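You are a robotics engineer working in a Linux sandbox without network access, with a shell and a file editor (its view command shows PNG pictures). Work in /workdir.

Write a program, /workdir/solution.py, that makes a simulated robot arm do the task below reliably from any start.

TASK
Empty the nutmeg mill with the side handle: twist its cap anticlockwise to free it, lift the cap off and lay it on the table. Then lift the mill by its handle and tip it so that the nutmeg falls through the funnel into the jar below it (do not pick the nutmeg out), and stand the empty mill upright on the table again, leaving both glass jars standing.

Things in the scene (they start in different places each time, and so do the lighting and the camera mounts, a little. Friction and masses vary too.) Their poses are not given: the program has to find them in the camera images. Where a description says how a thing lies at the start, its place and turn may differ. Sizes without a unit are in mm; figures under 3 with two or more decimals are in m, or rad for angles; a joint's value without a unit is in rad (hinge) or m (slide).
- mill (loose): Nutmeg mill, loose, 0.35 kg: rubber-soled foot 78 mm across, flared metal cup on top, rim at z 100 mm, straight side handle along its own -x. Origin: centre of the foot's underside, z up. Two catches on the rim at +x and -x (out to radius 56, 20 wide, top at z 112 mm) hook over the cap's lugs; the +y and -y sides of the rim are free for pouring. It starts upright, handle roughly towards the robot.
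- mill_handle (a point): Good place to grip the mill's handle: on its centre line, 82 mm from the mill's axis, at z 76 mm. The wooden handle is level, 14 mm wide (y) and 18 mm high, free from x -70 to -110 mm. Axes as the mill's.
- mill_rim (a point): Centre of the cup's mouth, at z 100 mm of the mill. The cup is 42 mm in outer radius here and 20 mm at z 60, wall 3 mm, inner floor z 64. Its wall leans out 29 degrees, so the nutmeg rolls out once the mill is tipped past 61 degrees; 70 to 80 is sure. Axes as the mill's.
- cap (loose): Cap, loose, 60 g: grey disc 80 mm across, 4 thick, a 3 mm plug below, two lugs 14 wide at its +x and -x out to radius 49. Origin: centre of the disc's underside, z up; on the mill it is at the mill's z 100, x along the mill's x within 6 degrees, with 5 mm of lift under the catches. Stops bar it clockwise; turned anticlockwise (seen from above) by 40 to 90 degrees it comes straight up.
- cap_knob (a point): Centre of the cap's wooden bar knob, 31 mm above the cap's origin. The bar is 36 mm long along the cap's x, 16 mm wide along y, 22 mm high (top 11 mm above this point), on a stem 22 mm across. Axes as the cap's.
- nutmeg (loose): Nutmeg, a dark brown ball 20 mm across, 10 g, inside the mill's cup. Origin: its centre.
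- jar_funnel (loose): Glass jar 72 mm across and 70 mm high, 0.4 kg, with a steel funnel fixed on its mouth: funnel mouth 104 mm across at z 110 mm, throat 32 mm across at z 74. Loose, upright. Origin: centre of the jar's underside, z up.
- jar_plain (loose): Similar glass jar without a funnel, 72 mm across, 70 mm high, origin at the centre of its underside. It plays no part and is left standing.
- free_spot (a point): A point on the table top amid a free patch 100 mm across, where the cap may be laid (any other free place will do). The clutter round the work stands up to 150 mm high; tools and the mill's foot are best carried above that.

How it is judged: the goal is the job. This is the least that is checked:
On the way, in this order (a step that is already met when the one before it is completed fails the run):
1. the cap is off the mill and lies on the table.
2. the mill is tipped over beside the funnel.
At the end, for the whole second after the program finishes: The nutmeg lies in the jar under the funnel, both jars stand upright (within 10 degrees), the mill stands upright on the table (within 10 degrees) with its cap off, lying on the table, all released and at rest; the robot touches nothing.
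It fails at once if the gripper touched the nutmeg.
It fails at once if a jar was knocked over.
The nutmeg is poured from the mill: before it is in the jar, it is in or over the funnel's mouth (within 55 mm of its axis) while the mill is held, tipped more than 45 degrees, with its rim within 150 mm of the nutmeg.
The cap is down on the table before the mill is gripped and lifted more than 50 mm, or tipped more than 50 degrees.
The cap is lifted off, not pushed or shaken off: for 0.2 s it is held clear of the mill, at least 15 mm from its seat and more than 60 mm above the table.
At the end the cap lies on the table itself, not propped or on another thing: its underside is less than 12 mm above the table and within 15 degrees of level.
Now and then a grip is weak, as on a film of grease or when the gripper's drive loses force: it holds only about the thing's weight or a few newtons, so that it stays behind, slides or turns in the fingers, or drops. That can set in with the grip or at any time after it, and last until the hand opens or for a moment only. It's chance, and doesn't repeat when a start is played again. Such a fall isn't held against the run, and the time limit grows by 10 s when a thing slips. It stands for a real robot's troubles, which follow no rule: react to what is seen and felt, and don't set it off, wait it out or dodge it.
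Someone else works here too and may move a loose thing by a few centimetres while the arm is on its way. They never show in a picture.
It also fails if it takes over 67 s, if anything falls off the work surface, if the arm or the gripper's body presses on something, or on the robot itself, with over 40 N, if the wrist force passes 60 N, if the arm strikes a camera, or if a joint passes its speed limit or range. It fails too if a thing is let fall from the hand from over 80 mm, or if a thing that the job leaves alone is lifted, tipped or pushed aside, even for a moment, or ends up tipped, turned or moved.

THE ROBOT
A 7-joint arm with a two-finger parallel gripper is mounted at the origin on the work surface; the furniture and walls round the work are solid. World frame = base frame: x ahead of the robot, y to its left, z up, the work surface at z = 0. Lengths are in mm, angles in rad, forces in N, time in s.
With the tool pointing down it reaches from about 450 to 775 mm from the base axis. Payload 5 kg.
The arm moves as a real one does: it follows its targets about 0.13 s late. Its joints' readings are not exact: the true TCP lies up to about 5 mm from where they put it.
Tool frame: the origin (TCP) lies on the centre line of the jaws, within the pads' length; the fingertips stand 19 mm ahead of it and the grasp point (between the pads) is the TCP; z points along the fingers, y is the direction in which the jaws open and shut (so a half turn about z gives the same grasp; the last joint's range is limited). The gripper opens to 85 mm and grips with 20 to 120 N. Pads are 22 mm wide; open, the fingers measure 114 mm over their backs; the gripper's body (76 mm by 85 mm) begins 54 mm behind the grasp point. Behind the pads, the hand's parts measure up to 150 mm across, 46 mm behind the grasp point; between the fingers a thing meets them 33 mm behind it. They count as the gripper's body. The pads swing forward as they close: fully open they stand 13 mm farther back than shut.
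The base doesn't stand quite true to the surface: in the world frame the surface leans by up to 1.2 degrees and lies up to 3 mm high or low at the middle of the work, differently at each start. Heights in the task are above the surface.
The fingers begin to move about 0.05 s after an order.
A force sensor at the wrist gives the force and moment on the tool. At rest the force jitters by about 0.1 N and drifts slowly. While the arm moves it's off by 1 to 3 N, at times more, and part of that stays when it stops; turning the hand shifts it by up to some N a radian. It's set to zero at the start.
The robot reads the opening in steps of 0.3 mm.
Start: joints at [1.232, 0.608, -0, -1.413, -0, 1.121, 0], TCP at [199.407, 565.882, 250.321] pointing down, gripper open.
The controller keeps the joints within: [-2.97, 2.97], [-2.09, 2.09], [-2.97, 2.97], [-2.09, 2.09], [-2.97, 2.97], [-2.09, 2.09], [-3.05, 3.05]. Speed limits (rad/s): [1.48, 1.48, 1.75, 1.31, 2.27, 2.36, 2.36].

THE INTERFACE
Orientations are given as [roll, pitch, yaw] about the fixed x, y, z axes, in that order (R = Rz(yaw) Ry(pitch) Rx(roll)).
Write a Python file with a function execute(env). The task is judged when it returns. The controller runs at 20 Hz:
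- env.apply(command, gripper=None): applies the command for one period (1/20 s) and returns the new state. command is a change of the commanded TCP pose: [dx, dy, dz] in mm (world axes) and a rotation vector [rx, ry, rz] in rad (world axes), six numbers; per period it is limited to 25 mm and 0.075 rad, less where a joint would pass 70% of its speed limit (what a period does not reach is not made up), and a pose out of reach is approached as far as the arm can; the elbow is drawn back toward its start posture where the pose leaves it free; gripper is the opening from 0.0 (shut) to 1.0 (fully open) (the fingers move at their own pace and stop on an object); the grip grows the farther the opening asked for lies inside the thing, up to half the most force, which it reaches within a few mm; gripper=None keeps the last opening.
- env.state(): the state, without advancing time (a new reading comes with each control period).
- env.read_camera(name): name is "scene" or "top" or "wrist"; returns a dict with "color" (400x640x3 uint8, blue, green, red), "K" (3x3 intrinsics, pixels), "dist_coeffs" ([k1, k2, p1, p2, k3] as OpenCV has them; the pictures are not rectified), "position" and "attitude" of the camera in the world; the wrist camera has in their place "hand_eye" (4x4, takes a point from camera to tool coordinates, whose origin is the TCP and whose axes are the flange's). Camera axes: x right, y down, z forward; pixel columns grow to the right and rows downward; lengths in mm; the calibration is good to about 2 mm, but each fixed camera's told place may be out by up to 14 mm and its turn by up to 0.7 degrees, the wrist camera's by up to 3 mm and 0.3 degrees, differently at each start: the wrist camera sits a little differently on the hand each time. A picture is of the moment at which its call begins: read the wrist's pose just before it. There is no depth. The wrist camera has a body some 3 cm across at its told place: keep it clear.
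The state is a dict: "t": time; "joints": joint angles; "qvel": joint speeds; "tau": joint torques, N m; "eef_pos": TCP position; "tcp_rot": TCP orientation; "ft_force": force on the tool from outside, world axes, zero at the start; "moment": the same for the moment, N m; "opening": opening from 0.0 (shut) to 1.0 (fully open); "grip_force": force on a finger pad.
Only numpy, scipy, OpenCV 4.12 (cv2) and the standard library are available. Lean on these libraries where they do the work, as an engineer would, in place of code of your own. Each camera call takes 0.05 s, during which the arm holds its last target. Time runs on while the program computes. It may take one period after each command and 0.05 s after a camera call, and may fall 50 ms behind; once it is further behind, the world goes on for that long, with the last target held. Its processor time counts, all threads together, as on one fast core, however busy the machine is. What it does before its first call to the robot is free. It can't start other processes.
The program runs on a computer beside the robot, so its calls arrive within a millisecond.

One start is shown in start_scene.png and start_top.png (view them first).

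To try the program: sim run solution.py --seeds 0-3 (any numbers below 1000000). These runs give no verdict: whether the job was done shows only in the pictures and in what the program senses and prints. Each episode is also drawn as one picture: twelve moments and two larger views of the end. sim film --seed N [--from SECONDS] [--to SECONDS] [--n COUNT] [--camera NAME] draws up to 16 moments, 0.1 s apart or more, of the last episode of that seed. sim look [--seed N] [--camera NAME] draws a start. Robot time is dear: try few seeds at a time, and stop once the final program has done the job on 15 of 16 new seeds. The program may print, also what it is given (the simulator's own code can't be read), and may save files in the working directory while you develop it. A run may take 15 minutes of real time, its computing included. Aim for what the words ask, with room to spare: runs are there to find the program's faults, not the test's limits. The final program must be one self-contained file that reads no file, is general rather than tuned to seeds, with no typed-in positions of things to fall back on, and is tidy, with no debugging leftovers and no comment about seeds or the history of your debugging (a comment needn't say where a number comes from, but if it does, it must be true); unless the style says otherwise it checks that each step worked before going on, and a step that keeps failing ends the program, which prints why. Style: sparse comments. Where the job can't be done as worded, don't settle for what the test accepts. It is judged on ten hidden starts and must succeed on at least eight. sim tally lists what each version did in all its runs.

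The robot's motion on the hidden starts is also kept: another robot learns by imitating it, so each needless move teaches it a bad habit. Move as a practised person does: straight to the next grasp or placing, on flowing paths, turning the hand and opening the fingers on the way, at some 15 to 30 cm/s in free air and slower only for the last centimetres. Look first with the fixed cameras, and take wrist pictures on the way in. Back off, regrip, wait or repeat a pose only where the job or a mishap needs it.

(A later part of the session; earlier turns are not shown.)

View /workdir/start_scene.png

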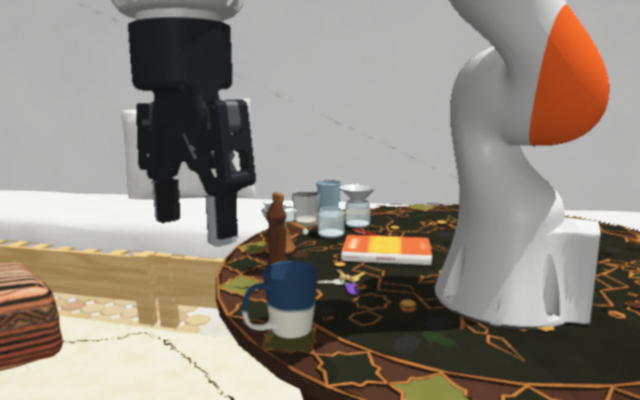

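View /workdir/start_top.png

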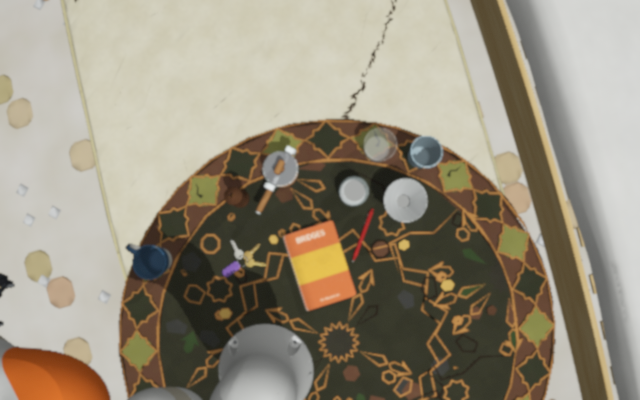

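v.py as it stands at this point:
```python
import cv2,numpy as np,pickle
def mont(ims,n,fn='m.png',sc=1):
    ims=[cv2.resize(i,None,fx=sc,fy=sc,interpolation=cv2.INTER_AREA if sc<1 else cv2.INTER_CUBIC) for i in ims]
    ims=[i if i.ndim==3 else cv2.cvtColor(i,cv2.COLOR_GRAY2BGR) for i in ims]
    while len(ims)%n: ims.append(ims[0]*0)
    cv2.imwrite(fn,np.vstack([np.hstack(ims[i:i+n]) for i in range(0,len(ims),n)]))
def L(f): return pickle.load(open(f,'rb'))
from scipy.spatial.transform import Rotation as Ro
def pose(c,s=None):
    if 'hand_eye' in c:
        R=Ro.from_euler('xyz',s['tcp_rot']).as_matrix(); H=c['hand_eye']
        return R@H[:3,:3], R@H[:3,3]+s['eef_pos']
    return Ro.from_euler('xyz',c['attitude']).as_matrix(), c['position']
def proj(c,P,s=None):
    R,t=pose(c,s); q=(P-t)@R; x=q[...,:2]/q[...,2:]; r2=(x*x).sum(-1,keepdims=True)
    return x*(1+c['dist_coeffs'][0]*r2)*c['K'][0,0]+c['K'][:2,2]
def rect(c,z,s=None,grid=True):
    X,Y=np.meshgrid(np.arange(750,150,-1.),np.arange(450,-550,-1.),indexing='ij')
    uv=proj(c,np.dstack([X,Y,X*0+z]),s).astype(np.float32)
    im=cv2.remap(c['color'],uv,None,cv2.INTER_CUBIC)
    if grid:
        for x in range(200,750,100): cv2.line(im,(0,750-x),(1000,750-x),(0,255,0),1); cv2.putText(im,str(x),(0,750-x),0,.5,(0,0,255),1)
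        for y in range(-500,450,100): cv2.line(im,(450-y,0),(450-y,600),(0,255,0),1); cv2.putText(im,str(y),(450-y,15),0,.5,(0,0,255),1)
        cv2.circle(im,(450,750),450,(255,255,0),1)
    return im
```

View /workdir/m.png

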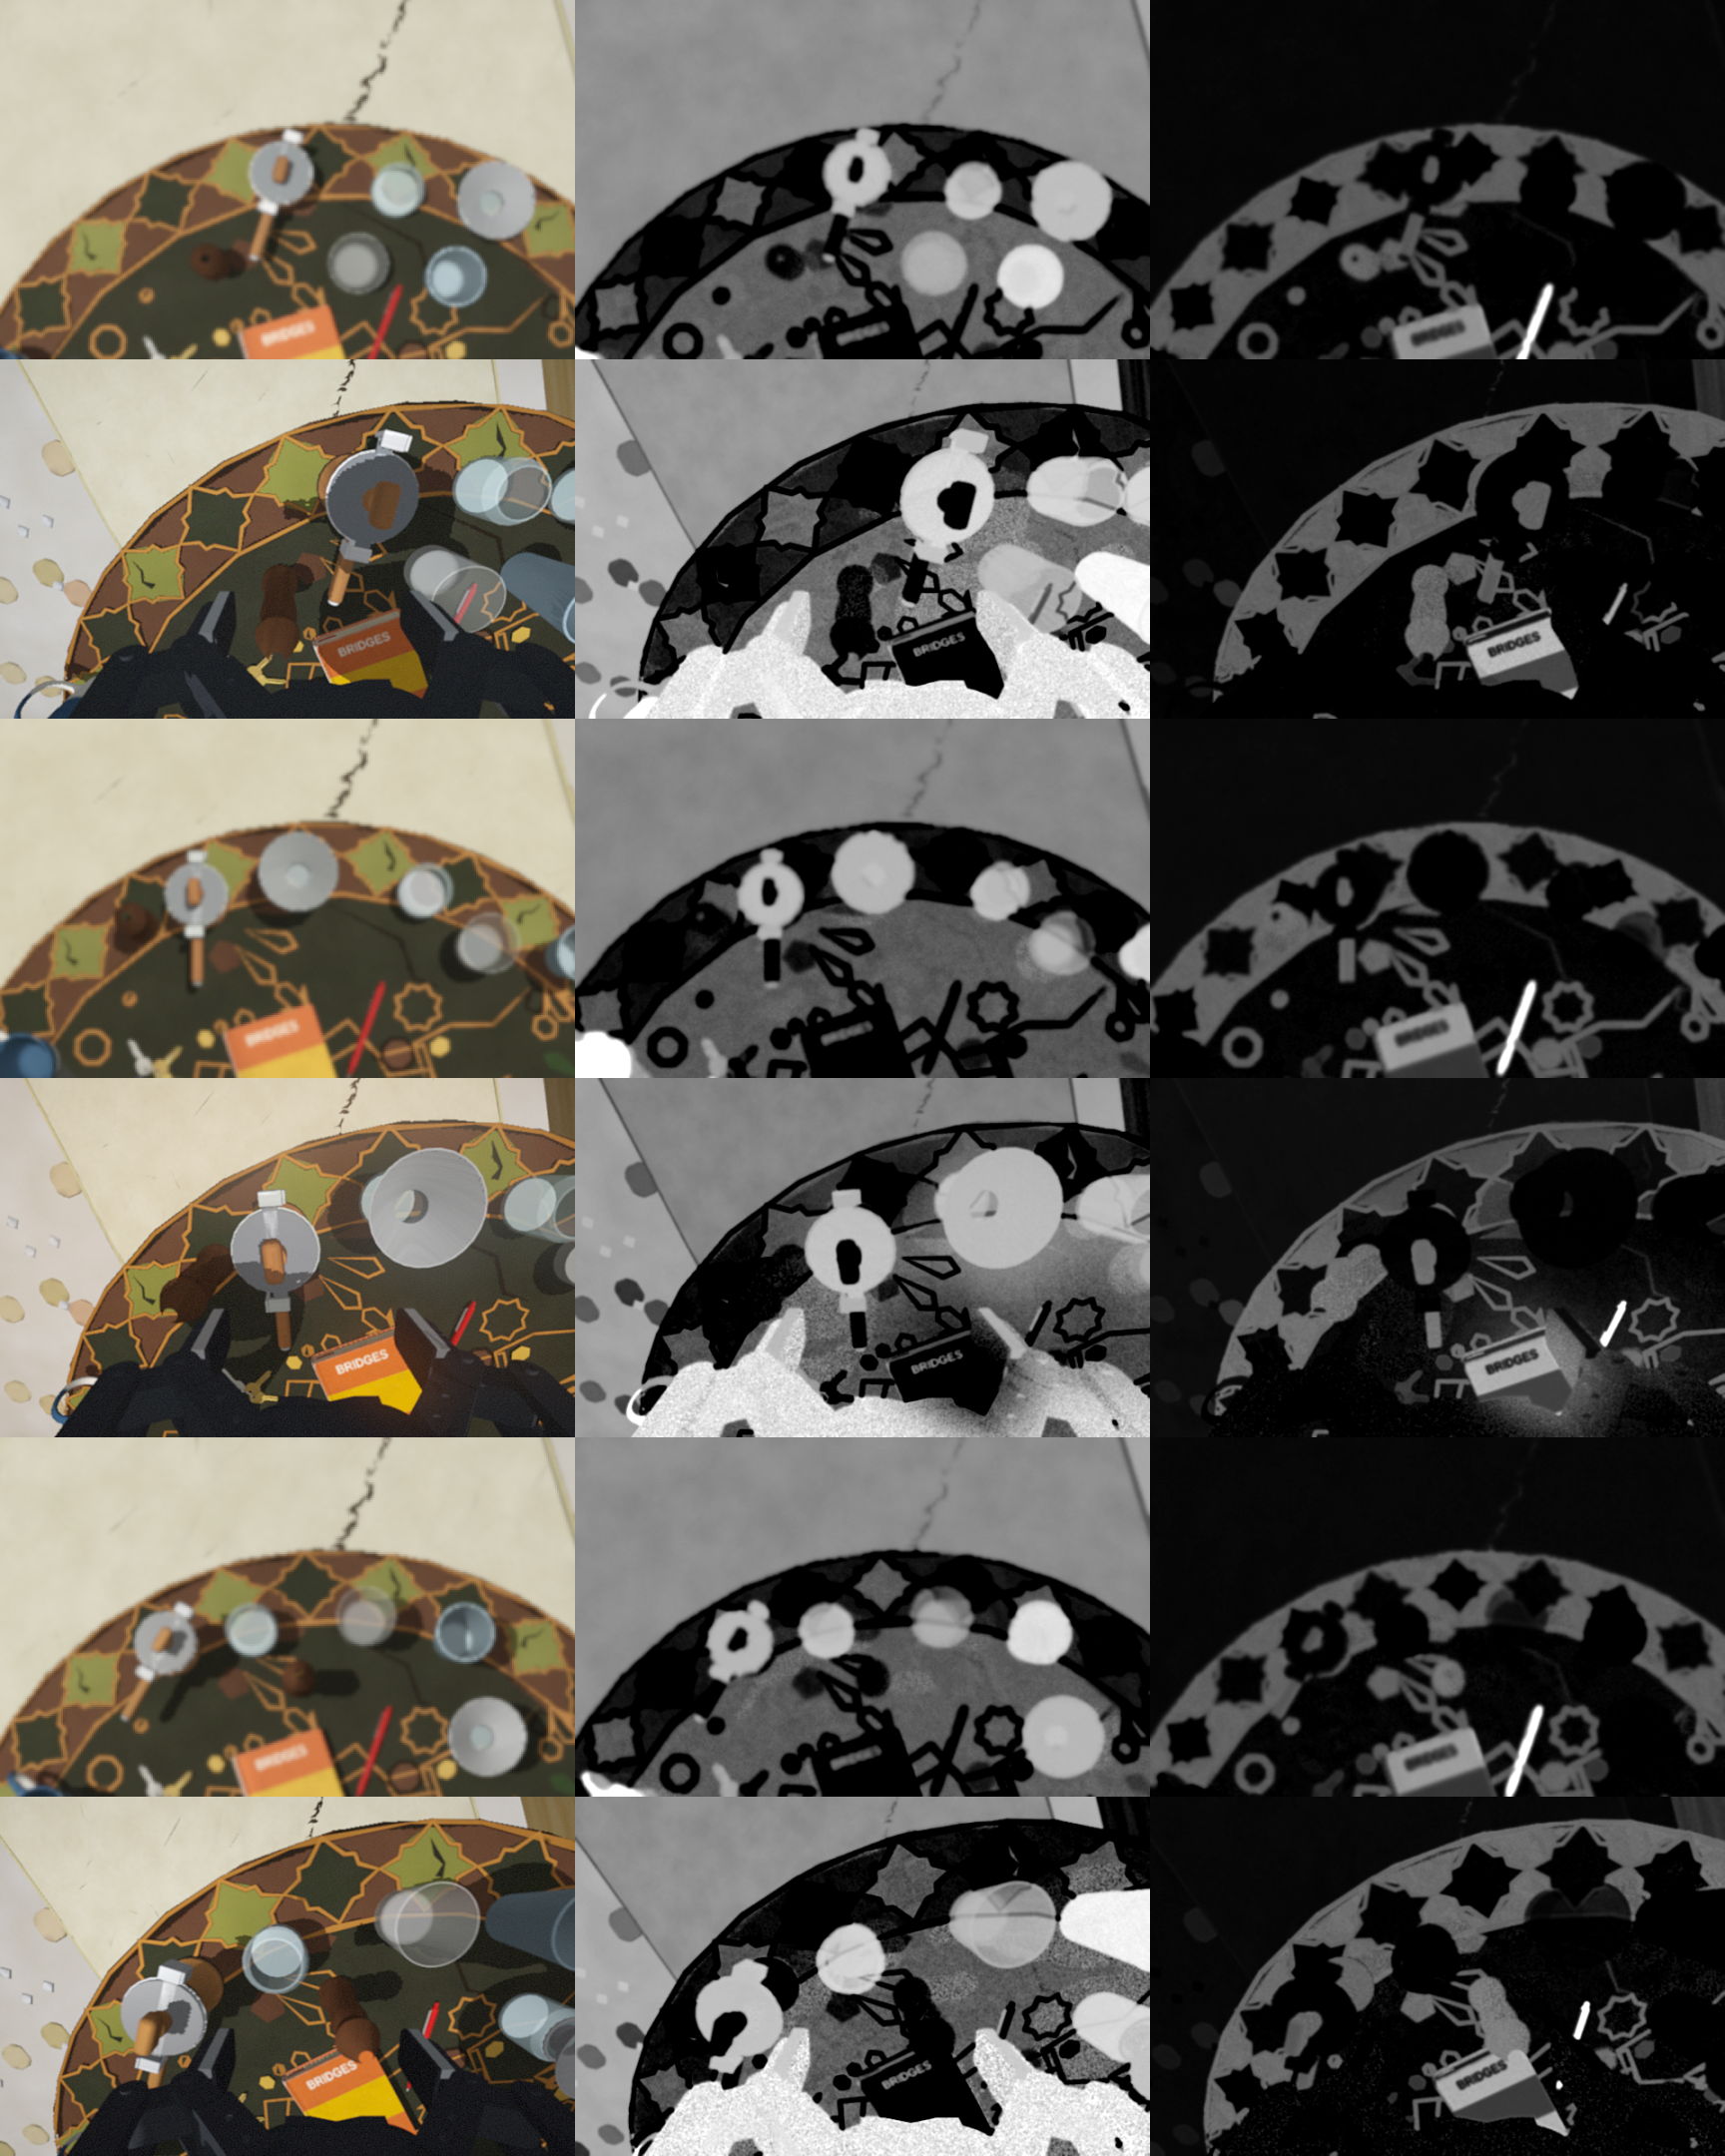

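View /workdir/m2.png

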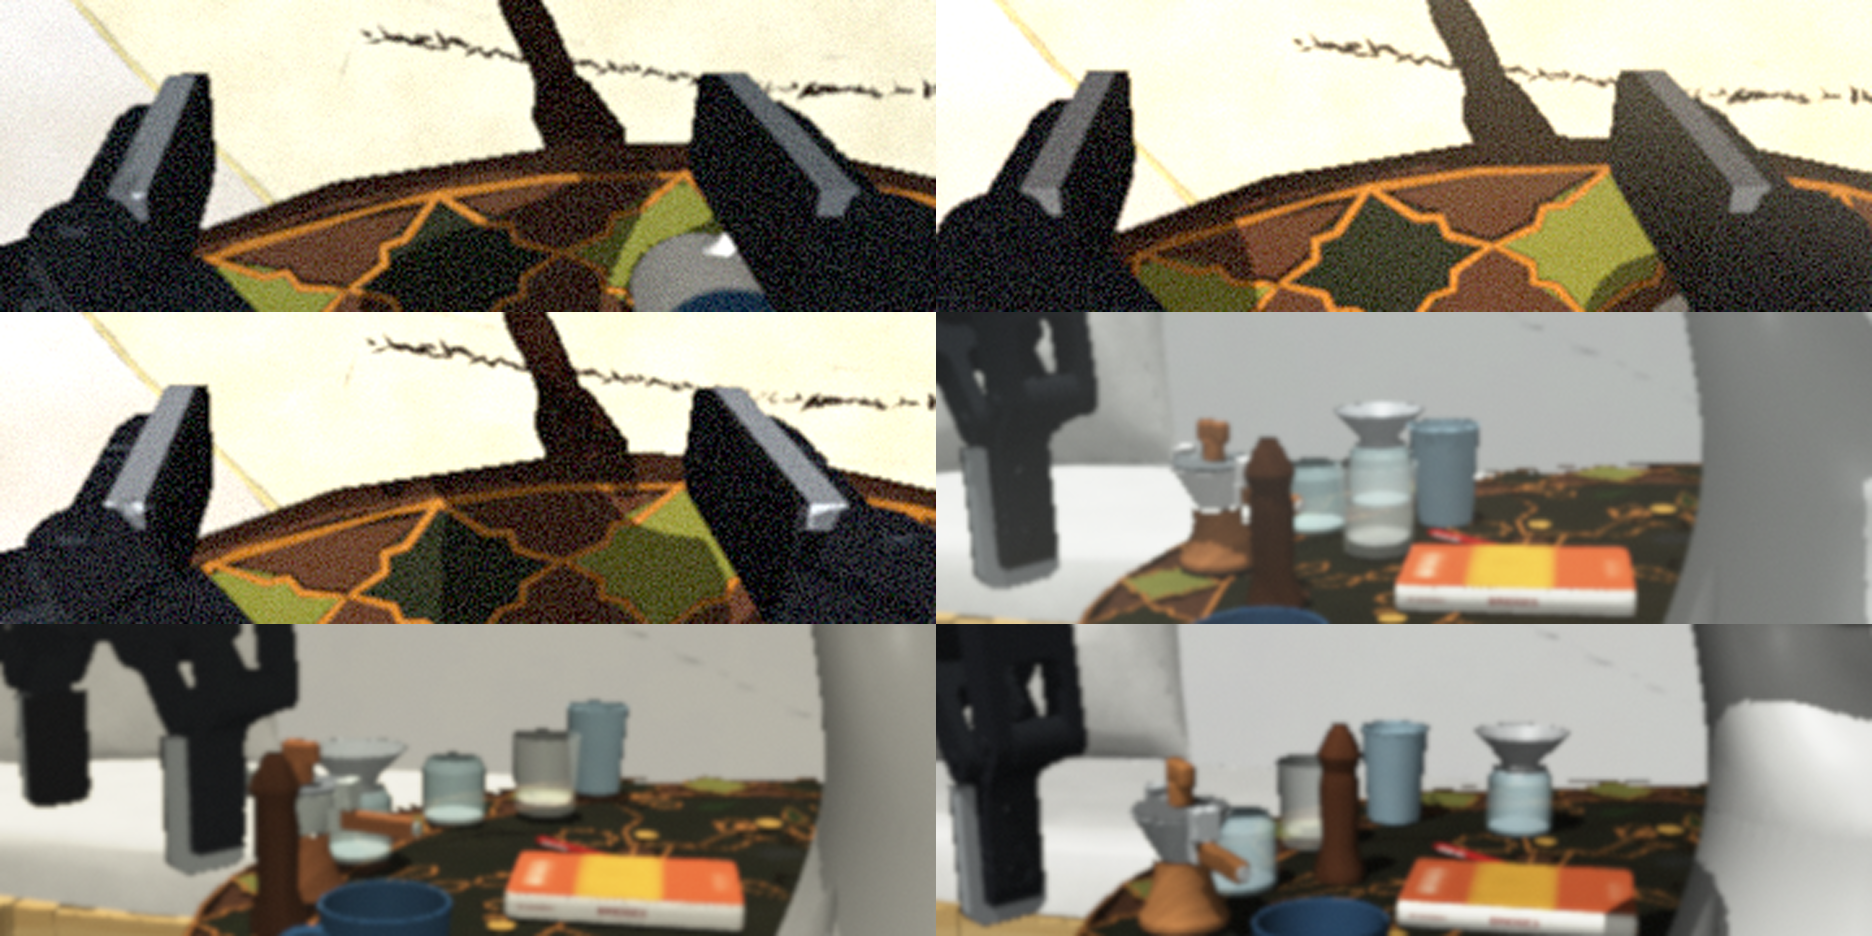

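```bash
cd /workdir; cat > p1_vision.py <<'E'
"""Uncap the nutmeg mill, pour the nutmeg into the funnel jar and stand the mill down again."""
from collections import deque
from itertools import product

import cv2
import numpy as np
from scipy.ndimage import maximum_filter
from scipy.optimize import least_squares
from scipy.spatial.transform import Rotation

cv2.setNumThreads(1)

# Sizes in mm. Heights are above the table.
RIM_R, RIM_Z, FOOT_R, CATCH_Z = 42.0, 100.0, 39.0, 112.0
HANDLE_X, HANDLE_Z = -84.0, 76.0
CAP_R, CAP_T, KNOB_Z = 40.0, 4.0, 34.0
FUNNEL_R, FUNNEL_Z = 52.0, 110.0
CLUTTER_Z, VESSEL_Z, FLAT_Z = 150.0, 125.0, 30.0
STROKE = 85.0
UP = np.array([0.0, 0.0, 1.0])
LOG = np.log(np.arange(256) + 8.0).astype(np.float32)


class Failure(Exception):
    pass


def rot(axes, angles):
    return Rotation.from_euler(axes, angles).as_matrix()


def wrap(a, period=2 * np.pi):
    return (a + period / 2) % period - period / 2


def box(xs, ys, zs):
    return np.array(list(product(xs, ys, zs)), float)


def circle(n):
    a = np.arange(n) * 2 * np.pi / n
    return np.c_[np.cos(a), np.sin(a), np.zeros(n)]


def plane(centre, half, step, axes=np.eye(3)):
    s = np.arange(-half, half + step / 2, step)
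    return centre + s[:, None, None] * axes[:, 0] + s[None, :, None] * axes[:, 1]


class View:
    """A picture with its camera pose. 'cool' (steel, glass) and 'red' (wood) ignore shadows."""

    def __init__(self, shot, state=None):
        self.K, self.dist = shot["K"], shot["dist_coeffs"]
        self.bgr = shot["color"]
        log = cv2.LUT(cv2.GaussianBlur(self.bgr, (5, 5), 0.8), LOG)
        self.cool, self.red, self.light = cv2.split(
            cv2.transform(log, np.float32([[1, -0.5, -0.5], [0, -1, 1], [0, 0, 1]])))
        self.open = np.ones(self.cool.shape, np.float32)
        if state is None:
            self.R, self.t = rot("xyz", shot["attitude"]), shot["position"]
            return
        self.hand, self.tcp = rot("xyz", state["tcp_rot"]), np.array(state["eef_pos"])
        self.R = self.hand @ shot["hand_eye"][:3, :3]
        self.t = self.hand @ shot["hand_eye"][:3, 3] + self.tcp
        gap = state["opening"] * STROKE / 2
        self.hide(box((-22, 22), (-75, 75), (-70, -32)) @ self.hand.T + self.tcp)
        for s in (-1, 1):
            finger = np.r_[box((-14, 14), (s * (gap - 3), s * (gap + 12)), (21,)),
                           box((-18, 18), (s * (gap - 3), s * (gap + 36)), (-32,))]
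            self.hide(finger @ self.hand.T + self.tcp)

    def hide(self, corners):
        cv2.fillConvexPoly(self.open, cv2.convexHull(self.project(corners).astype(np.int32)), 0)

    def project(self, points):
        p = (points - self.t) @ self.R
        x = np.clip(p[..., :2] / np.maximum(p[..., 2:], 1.0), -2, 2)
        r2 = np.minimum(x[..., :1] ** 2 + x[..., 1:] ** 2, 1.5)
        x = x * (1 + r2 * (self.dist[0] + r2 * self.dist[1]))
        return (x * self.K.diagonal()[:2] + self.K[:2, 2]).astype(np.float32)

    def sample(self, points, *images):
        """The images' values at an array of world points, then the weight 'is in sight'."""
        uv = self.project(points)
        flat = uv.reshape(len(uv), -1, 2)
        return [cv2.remap(im, flat, None, cv2.INTER_LINEAR).reshape(uv.shape[:-1] + im.shape[2:])
                for im in images + (self.open,)]


def ring_scores(view, grid, step, radius):
    """Share of a circle about each grid point that is steel inside and something warmer outside."""
    cool, seen = view.sample(grid, view.cool)
    seen = cv2.erode((seen > 0.99).astype(np.float32), np.ones((3, 3)))
    cool = cv2.GaussianBlur(np.clip(cool, -0.2, 0.1), (0, 0), 0.9)
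    gx, gy = cv2.Sobel(cool, -1, 0, 1), cv2.Sobel(cool, -1, 1, 0)
    scale = seen / np.maximum(np.hypot(gx, gy), 0.2)
    n = int(radius / step) + 2
    x, y = np.mgrid[-n:n + 1, -n:n + 1] * step
    r = np.hypot(x, y) + 1e-6
    band = np.maximum(1 - abs(r - radius) / step, 0)
    band /= band.sum()

    def around(image, kernel):
        return cv2.filter2D(image, -1, kernel, borderType=cv2.BORDER_CONSTANT)

    inward = -around(gx * scale, band * x / r) - around(gy * scale, band * y / r)
    return inward / np.maximum(around(seen, band), 0.55)


def fit_ring(view, guess, radius, reach, z_error=8.0, axes=np.eye(3)):
    """Centre of a steel disc or mouth within 'reach' of the guess, or None."""
    step = 2.0
    grid = plane(guess, step * int((reach + radius) / step + 3), step, axes)
    score = ring_scores(view, grid, step, radius)
    score[np.linalg.norm(grid - guess, axis=2) > reach] = -1
    centre = grid[np.unravel_index(score.argmax(), score.shape)]
    spokes, normal = circle(90) @ axes.T, axes[:, 2]
    for span in (5.0, 2.5):
        s = np.arange(-span - 2, span + 2.1, 0.25)
        points = centre + spokes[:, None] * (radius + s)[:, None]
        cool, bgr, seen = view.sample(points, view.cool, view.bgr)
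        bgr = cv2.GaussianBlur(bgr.astype(np.float32), (7, 1), 1.5)
        contrast = np.linalg.norm(bgr[:, 10:-6] - bgr[:, 6:-10], axis=2)
        drop = cool[:, 2:-14] - cool[:, 14:-2]
        edge = np.sqrt(contrast) * np.clip(drop, 0, 0.3) * (cool[:, 2:-14] > -0.15)
        i, j = np.arange(len(spokes)), edge.argmax(1)
        good = (seen.min(1) > 0.99) & (drop[i, j] > 0.05) & (edge[i, j] > 0)
        if good.sum() < 25:
            return None
        rays = points[i, j + 8][good] - view.t
        rays /= (rays @ normal)[:, None]

        def misfit(c):
            hits = view.t + rays * ((c - view.t) @ normal)
            return np.r_[np.linalg.norm(hits - c, axis=1) - radius, (c - guess) @ normal / z_error]

        fit = least_squares(misfit, centre, loss="cauchy", f_scale=0.7, max_nfev=12, ftol=1e-3)
        centre = fit.x
    inliers = (abs(fit.fun[:-1]) < 1.0).sum()
    return centre if inliers >= max(28, 0.5 * (seen.min(1) > 0.99).sum()) else None


def steel(view, points):
    cool, seen = view.sample(points, view.cool)
    return np.clip((cool + 0.2) / 0.15, 0, 1), seen


def wood(view, points):
    cool, red, seen = view.sample(points, view.cool, view.red)
    return np.clip(np.minimum(-(cool + 0.15) / 0.25, (red - 0.05) / 0.15), 0, 1), seen


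def shape_scores(view, centres, yaws, parts):
    """Per centre and yaw, how well parts (material, points, sign) match the picture."""
    turns = rot("z", yaws)
    total = 0
    for material, points, sign in parts:
        world = np.einsum("yij,pj->ypi", turns, points)[:, None] + centres[None, :, None]
        value, seen = material(view, world)
        total = total + sign * ((value - 0.5) * seen).mean(2).T
    return total


def best_yaw(view, centre, yaws, parts):
    score = shape_scores(view, centre[None], yaws, parts)[0]
    weight = np.maximum(score - score.max() + 0.06, 0) * (abs(yaws - yaws[score.argmax()]) < 0.2)
    return weight @ yaws / weight.sum(), score.max()


# About the rim's centre, in the mill's axes.
ALONG_HANDLE = np.arange(-108, -71, 4.0)
MILL_SHAPE = [(wood, box(ALONG_HANDLE, (-6, -4, -2, 0, 2, 4, 6), (-20,)), 1),
              (wood, box(ALONG_HANDLE, (-12, -10, -8, 8, 10, 12), (-20,)), -0.7),
              (steel, box((-54, -51, -48, 48, 51, 54), np.arange(-9, 10, 2.0), (11,)), 1),
              (steel, box((-54, -51, 51, 54), (-15, -13, -11, 11, 13, 15), (11,)), -0.5)]
# About the centre of the cap's top face.
KNOB_SHAPE = [(wood, box(np.arange(-16, 17, 2.0), (-7, -4, 0, 4, 7), (18, 36)), 1),
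              (wood, box((-17, -15, -13, 13, 15, 17), (-13, -11, 11, 13), (18, 36)), -0.5)]


def peaks(score, count, size):
    rows, cols = np.nonzero((score == maximum_filter(score, size)) & (score > 0.15))
    order = np.argsort(-score[rows, cols])[:count]
    return rows[order], cols[order]


class Table:
    """A plan of the table from the top camera."""
    STEP = 3.0

    def __init__(self, top):
        self.top = top
        self.grid = np.dstack(np.mgrid[150:800:self.STEP, -750:600:self.STEP, 0:1][..., 0])
        bgr, seen = top.sample(self.grid, top.bgr)
        blue = bgr[..., 0]
        dark = (blue < cv2.threshold(blue[seen > 0], 0, 1, cv2.THRESH_OTSU)[0]) & (seen > 0.99)
        dark = cv2.morphologyEx(dark.astype(np.uint8), cv2.MORPH_OPEN, np.ones((7, 7)))
        outline = max(cv2.findContours(dark, cv2.RETR_EXTERNAL, cv2.CHAIN_APPROX_SIMPLE)[0],
                      key=cv2.contourArea)
        self.inset = self.depth(cv2.fillConvexPoly(dark * 0, cv2.convexHull(outline), 1))
        self.radius = np.linalg.norm(self.grid, axis=2)
        self.work = (self.inset > 10) & (self.radius > 380)

    def depth(self, mask):
        return cv2.distanceTransform(mask.astype(np.uint8), cv2.DIST_L2, 5) * self.STEP

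    def rings(self, radius, z, count):
        grid = self.grid + z * UP
        score = ring_scores(self.top, grid, self.STEP, radius) * self.work
        at = peaks(score, count, 15)
        return grid[at], score[at]

    def find_mill(self):
        centres, score = self.rings(RIM_R + 1, RIM_Z, 8)
        yaws = np.radians(np.arange(-100, 101, 2.0))
        knob = wood(self.top, centres[:, None] + box((-5, 0, 5), (-5, 0, 5), (35,)))[0].mean(1)
        score = shape_scores(self.top, centres, yaws, MILL_SHAPE) + (score + knob)[:, None]
        i, j = np.unravel_index(score.argmax(), score.shape)
        self.dbg=np.sort(score.max(1))[::-1][:2]
        if score[i, j] < 1.2:
            raise Failure("the top camera shows no mill")
        return centres[i], yaws[j]

    def find_funnel(self, mill):
        centres, score = self.rings(FUNNEL_R + 1, FUNNEL_Z, 6)
        cone = np.concatenate([circle(24) * r for r in (25, 36, 46)])
        score = score + steel(self.top, centres[:, None] + cone)[0].mean(1)
        score[np.linalg.norm(centres - mill, axis=1) < 60] = 0
        self.dbg=np.sort(score)[::-1][:2]
        if score.max() < 1.2:
            raise Failure("the top camera shows no funnel")
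        return centres[score.argmax()]
E
cat > t1.py <<'E'
from v import *
import p1_vision as S, time
np.set_printoptions(precision=1,suppress=True)
Ds=[L(f'd/sweep{i}.pkl') for i in (2,3,4)]
out=[]
for k in [1,2,3,4,5,6]+list(range(9,39)):
    c=dict(Ds[1]['top']); c['color']=cv2.imread(f'pics/look_{k}.png')
    t=time.process_time()
    T=S.Table(S.View(c)); m,y=T.find_mill(); a=T.dbg; f=T.find_funnel(m)
    print(k,m,round(np.degrees(y)),f,'%.2f %.2f | %.2f %.2f'%(*a,*T.dbg),'%.3f'%(time.process_time()-t))
    im=c['color'].copy()
    for p,r in((m,42),(f,52)): cv2.polylines(im,[T.top.project(p+S.circle(30)*r).astype(np.int32)],True,(0,0,255))
    cv2.polylines(im,[T.top.project(np.array([m,m-120*np.array([np.cos(y),np.sin(y),.2])])).astype(np.int32)],True,(0,255,0))
    e=T.grid[(T.inset>0)&(T.inset<4)]
    for u,v_ in T.top.project(e).astype(int):
        if 0<=v_<400 and 0<=u<640: im[v_,u]=(255,0,0)
    out.append(im[100:300,120:540])
mont(out,5)
for D in Ds:
    T=S.Table(S.View(D['top'])); m,y=T.find_mill(); f=T.find_funnel(m); print('top',m,np.degrees(y),f)
    for s,w in D['w'][8:]:
        t=time.process_time()
        V=S.View(w,s); c=S.fit_ring(V,m,42,50)
        yy=S.best_yaw(V,c,y+np.radians(np.arange(-25,25,.5)),S.MILL_SHAPE) if c is not None else (0,0)
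        t=time.process_time()-t
        kk=S.best_yaw(V,c+4*S.UP,y+np.radians(np.arange(-90,90,2)),S.KNOB_SHAPE) if c is not None else (0,0)
        print(s['eef_pos'],c,'%.1f %.2f knob %.1f %.2f'%(np.degrees(yy[0]),yy[1],np.degrees(kk[0]),kk[1]),S.fit_ring(V,f,52,50),'%.3f'%t)
E
python3 t1.py
```

View /workdir/m.png

```text
1 [ 525. -120.  100.] -18 [ 480. -399.  110.] 2.65 1.07 | 1.98 1.41 0.148
2 [522.  -3. 100.] -4 [ 549. -141.  110.] 2.68 1.44 | 1.98 1.36 0.116
3 [483.  36. 100.] -30 [ 351. -387.  110.] 2.62 1.28 | 2.00 1.07 0.114
4 [516. -45. 100.] -8 [ 513. -267.  110.] 2.66 1.27 | 1.99 1.30 0.111
5 [456. -45. 100.] -28 [ 423. -177.  110.] 2.65 1.56 | 1.99 0.98 0.106
6 [489. -42. 100.] -30 [ 480. -363.  110.] 2.68 1.34 | 1.99 1.06 0.113
9 [498.  21. 100.] -16 [ 483. -435.  110.] 2.71 1.20 | 1.97 1.29 0.119
10 [531. -51. 100.] -24 [ 447. -177.  110.] 2.70 1.28 | 1.96 1.32 0.124
11 [465.  51. 100.] 20 [531. -96. 110.] 2.60 1.35 | 1.90 1.05 0.107
12 [489.  54. 100.] 4 [ 444. -282.  110.] 2.52 1.24 | 2.00 1.15 0.108
13 [492.  54. 100.] 0 [ 459. -147.  110.] 2.65 1.21 | 1.99 1.18 0.114
14 [480. -93. 100.] -34 [ 495. -228.  110.] 2.55 1.40 | 1.99 1.23 0.118
15 [531. -48. 100.] -14 [ 324. -363.  110.] 2.54 1.19 | 1.99 1.30 0.118
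16 [513.  24. 100.] 0 [ 432. -420.  110.] 2.62 0.96 | 1.99 1.11 0.119
17 [471.  15. 100.] 8 [ 438. -228.  110.] 2.64 1.44 | 1.99 1.14 0.119
18 [528. -24. 100.] -16 [ 429. -159.  110.] 2.51 1.45 | 1.99 1.28 0.126
19 [ 525. -102.  100.] -6 [ 396. -444.  110.] 2.53 1.31 | 1.99 0.94 0.109
20 [498. -93. 100.] -18 [ 465. -210.  110.] 2.50 1.28 | 1.99 1.26 0.116
21 [492. -18. 100.] -32 [ 480. -159.  110.] 2.52 1.32 | 1.98 1.31 0.110
22 [507.  -9. 100.] -30 [ 528. -153.  110.] 2.44 1.20 | 1.98 0.91 0.118
23 [507. -39. 100.] -10 [ 510. -399.  110.] 2.59 1.33 | 1.93 1.14 0.106
24 [456.  93. 100.] -22 [ 441. -390.  110.] 2.61 1.47 | 1.98 0.97 0.105
25 [462. -72. 100.] -2 [ 450. -231.  110.] 2.34 1.57 | 1.94 1.12 0.114
26 [510. -33. 100.] -46 [ 453. -384.  110.] 2.30 1.46 | 1.99 1.21 0.108
27 [ 549. -108.  100.] -8 [ 405. -426.  110.] 2.67 1.35 | 1.99 1.03 0.125
28 [492. -33. 100.] -6 [ 549. -159.  110.] 2.34 1.14 | 1.96 1.29 0.118
29 [468. -84. 100.] 6 [ 552. -174.  110.] 2.47 1.12 | 1.91 1.12 0.116
30 [501. -18. 100.] 2 [ 336. -324.  110.] 2.54 1.39 | 1.99 1.24 0.114
31 [528. -45. 100.] -16 [ 489. -306.  110.] 2.77 1.29 | 1.99 1.43 0.111
32 [486.  30. 100.] -20 [ 411. -180.  110.] 2.59 1.62 | 1.99 1.23 0.112
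33 [ 549. -129.  100.] -26 [ 384. -336.  110.] 2.24 0.95 | 1.99 1.04 0.111
34 [534. -99. 100.] -6 [ 444. -192.  110.] 2.51 1.23 | 1.99 1.32 0.130
35 [498. -78. 100.] -2 [ 438. -183.  110.] 2.65 1.23 | 1.99 1.28 0.127
36 [462.  33. 100.] 10 [ 501. -156.  110.] 2.77 1.31 | 1.99 1.30 0.130
37 [510.  33. 100.] -6 [ 444. -168.  110.] 2.53 1.21 | 2.00 1.11 0.132
38 [495. -81. 100.] 10 [ 546. -240.  110.] 2.17 1.43 | 1.85 1.08 0.140
top [ 567. -111.  100.] -16.0 [ 525. -396.  110.]
[508.7 166.7 231.5] None 0.0 0.00 knob 0.0 0.00 None 0.018
[521.4  95.8 230. ] None 0.0 0.00 knob 0.0 0.00 None 0.020
[529.4  25.2 230. ] [ 557.6 -107.3  103.9] -18.6 0.44 knob -37.9 0.46 None 0.025
[528.2 -44.4 230. ] [ 557.4 -106.9  103.2] -17.9 0.92 knob 2.0 0.58 None 0.022
[ 518.3 -110.7  230. ] [ 557.6 -106.4  104.4] -17.2 1.00 knob -10.8 0.68 None 0.020
[ 501.3 -172.   230. ] [ 557.5 -106.4  105.2] -18.1 0.50 knob -25.0 0.59 [ 523.6 -395.6  109.8] 0.024
[ 479.1 -226.7  230. ] [ 557.5 -107.2  107.6] -19.1 0.49 knob -41.8 0.44 [ 523.7 -395.3  109.4] 0.024
[ 453.8 -273.8  230. ] None 0.0 0.00 knob 0.0 0.00 [ 523.9 -394.8  109.6] 0.021
[ 427.8 -312.9  230. ] None 0.0 0.00 knob 0.0 0.00 [ 524.1 -394.5  110.1] 0.020
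[ 403.4 -343.7  230. ] None 0.0 0.00 knob 0.0 0.00 [ 524.3 -394.2  111.1] 0.019
[ 387.8 -361.3  230. ] None 0.0 0.00 knob 0.0 0.00 [ 524.2 -394.3  112. ] 0.028
top [522.  -3. 100.] -4.0 [ 549. -141.  110.]
[508.7 166.8 231.5] None 0.0 0.00 knob 0.0 0.00 None 0.019
[521.4  95.8 230. ] [531.7 -17.3 101.4] -3.7 0.26 knob 55.0 0.42 [ 560.4 -151.3  112.1] 0.024
[529.4  25.2 230. ] [531.8 -17.9  99.2] -2.1 0.65 knob 16.5 0.58 [ 559.5 -154.1  109.1] 0.028
[528.2 -44.4 230. ] [532.2 -17.8  99.4] -1.5 0.67 knob -2.6 0.68 [ 559.8 -153.8  109. ] 0.025
[ 518.3 -110.7  230. ] [532.5 -17.7  99.8] -5.0 0.25 knob -17.2 0.48 [ 560.1 -153.7  108.9] 0.026
[ 501.3 -172.   230. ] [532.9 -19.3 102.7] -18.0 0.22 knob -25.4 0.44 [ 560.4 -153.6  108.7] 0.028
[ 479.1 -226.7  230. ] None 0.0 0.00 knob 0.0 0.00 [ 560.7 -153.6  109. ] 0.020
[ 453.8 -273.8  230. ] None 0.0 0.00 knob 0.0 0.00 [ 560.9 -153.2  108.4] 0.020
[ 427.8 -312.9  230. ] None 0.0 0.00 knob 0.0 0.00 [ 561.4 -152.3  107.6] 0.013
[ 403.4 -343.7  230. ] None 0.0 0.00 knob 0.0 0.00 [ 562.2 -151.8  107.8] 0.018
[ 387.8 -361.3  230. ] None 0.0 0.00 knob 0.0 0.00 [ 562.1 -153.4  109.5] 0.018
top [513.  39. 100.] -29.999999999999996 [ 375. -399.  110.]
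[508.7 166.7 231.5] None 0.0 0.00 knob 0.0 0.00 None 0.012
[521.4  95.8 230. ] [502.   32.  103.1] -45.6 0.36 knob -1.3 0.42 None 0.024
[529.4  25.2 230. ] [502.7  32.2 103.9] -35.6 0.29 knob -16.2 0.58 None 0.030
[528.2 -44.4 230. ] [503.2  31.7 104.3] -33.0 0.30 knob -15.9 0.08 None 0.026
[ 518.3 -110.7  230. ] [503.6  29.6 107.1] -33.1 0.25 knob -46.7 0.25 None 0.025
[ 501.3 -172.   230. ] [506.5   8.4 128. ] -33.7 0.24 knob -46.7 0.33 None 0.031
[ 479.1 -226.7  230. ] None 0.0 0.00 knob 0.0 0.00 [ 364.6 -394.2  109.7] 0.025
[ 453.8 -273.8  230. ] None 0.0 0.00 knob 0.0 0.00 [ 362.5 -397.3  106.1] 0.018
[ 427.8 -312.9  230. ] None 0.0 0.00 knob 0.0 0.00 [ 362.9 -397.1  106.5] 0.012
[ 403.4 -343.7  230. ] None 0.0 0.00 knob 0.0 0.00 [ 363.3 -396.9  106.8] 0.012
[ 387.8 -361.2  230. ] None 0.0 0.00 knob 0.0 0.00 [ 363.4 -396.5  106.3] 0.011
```

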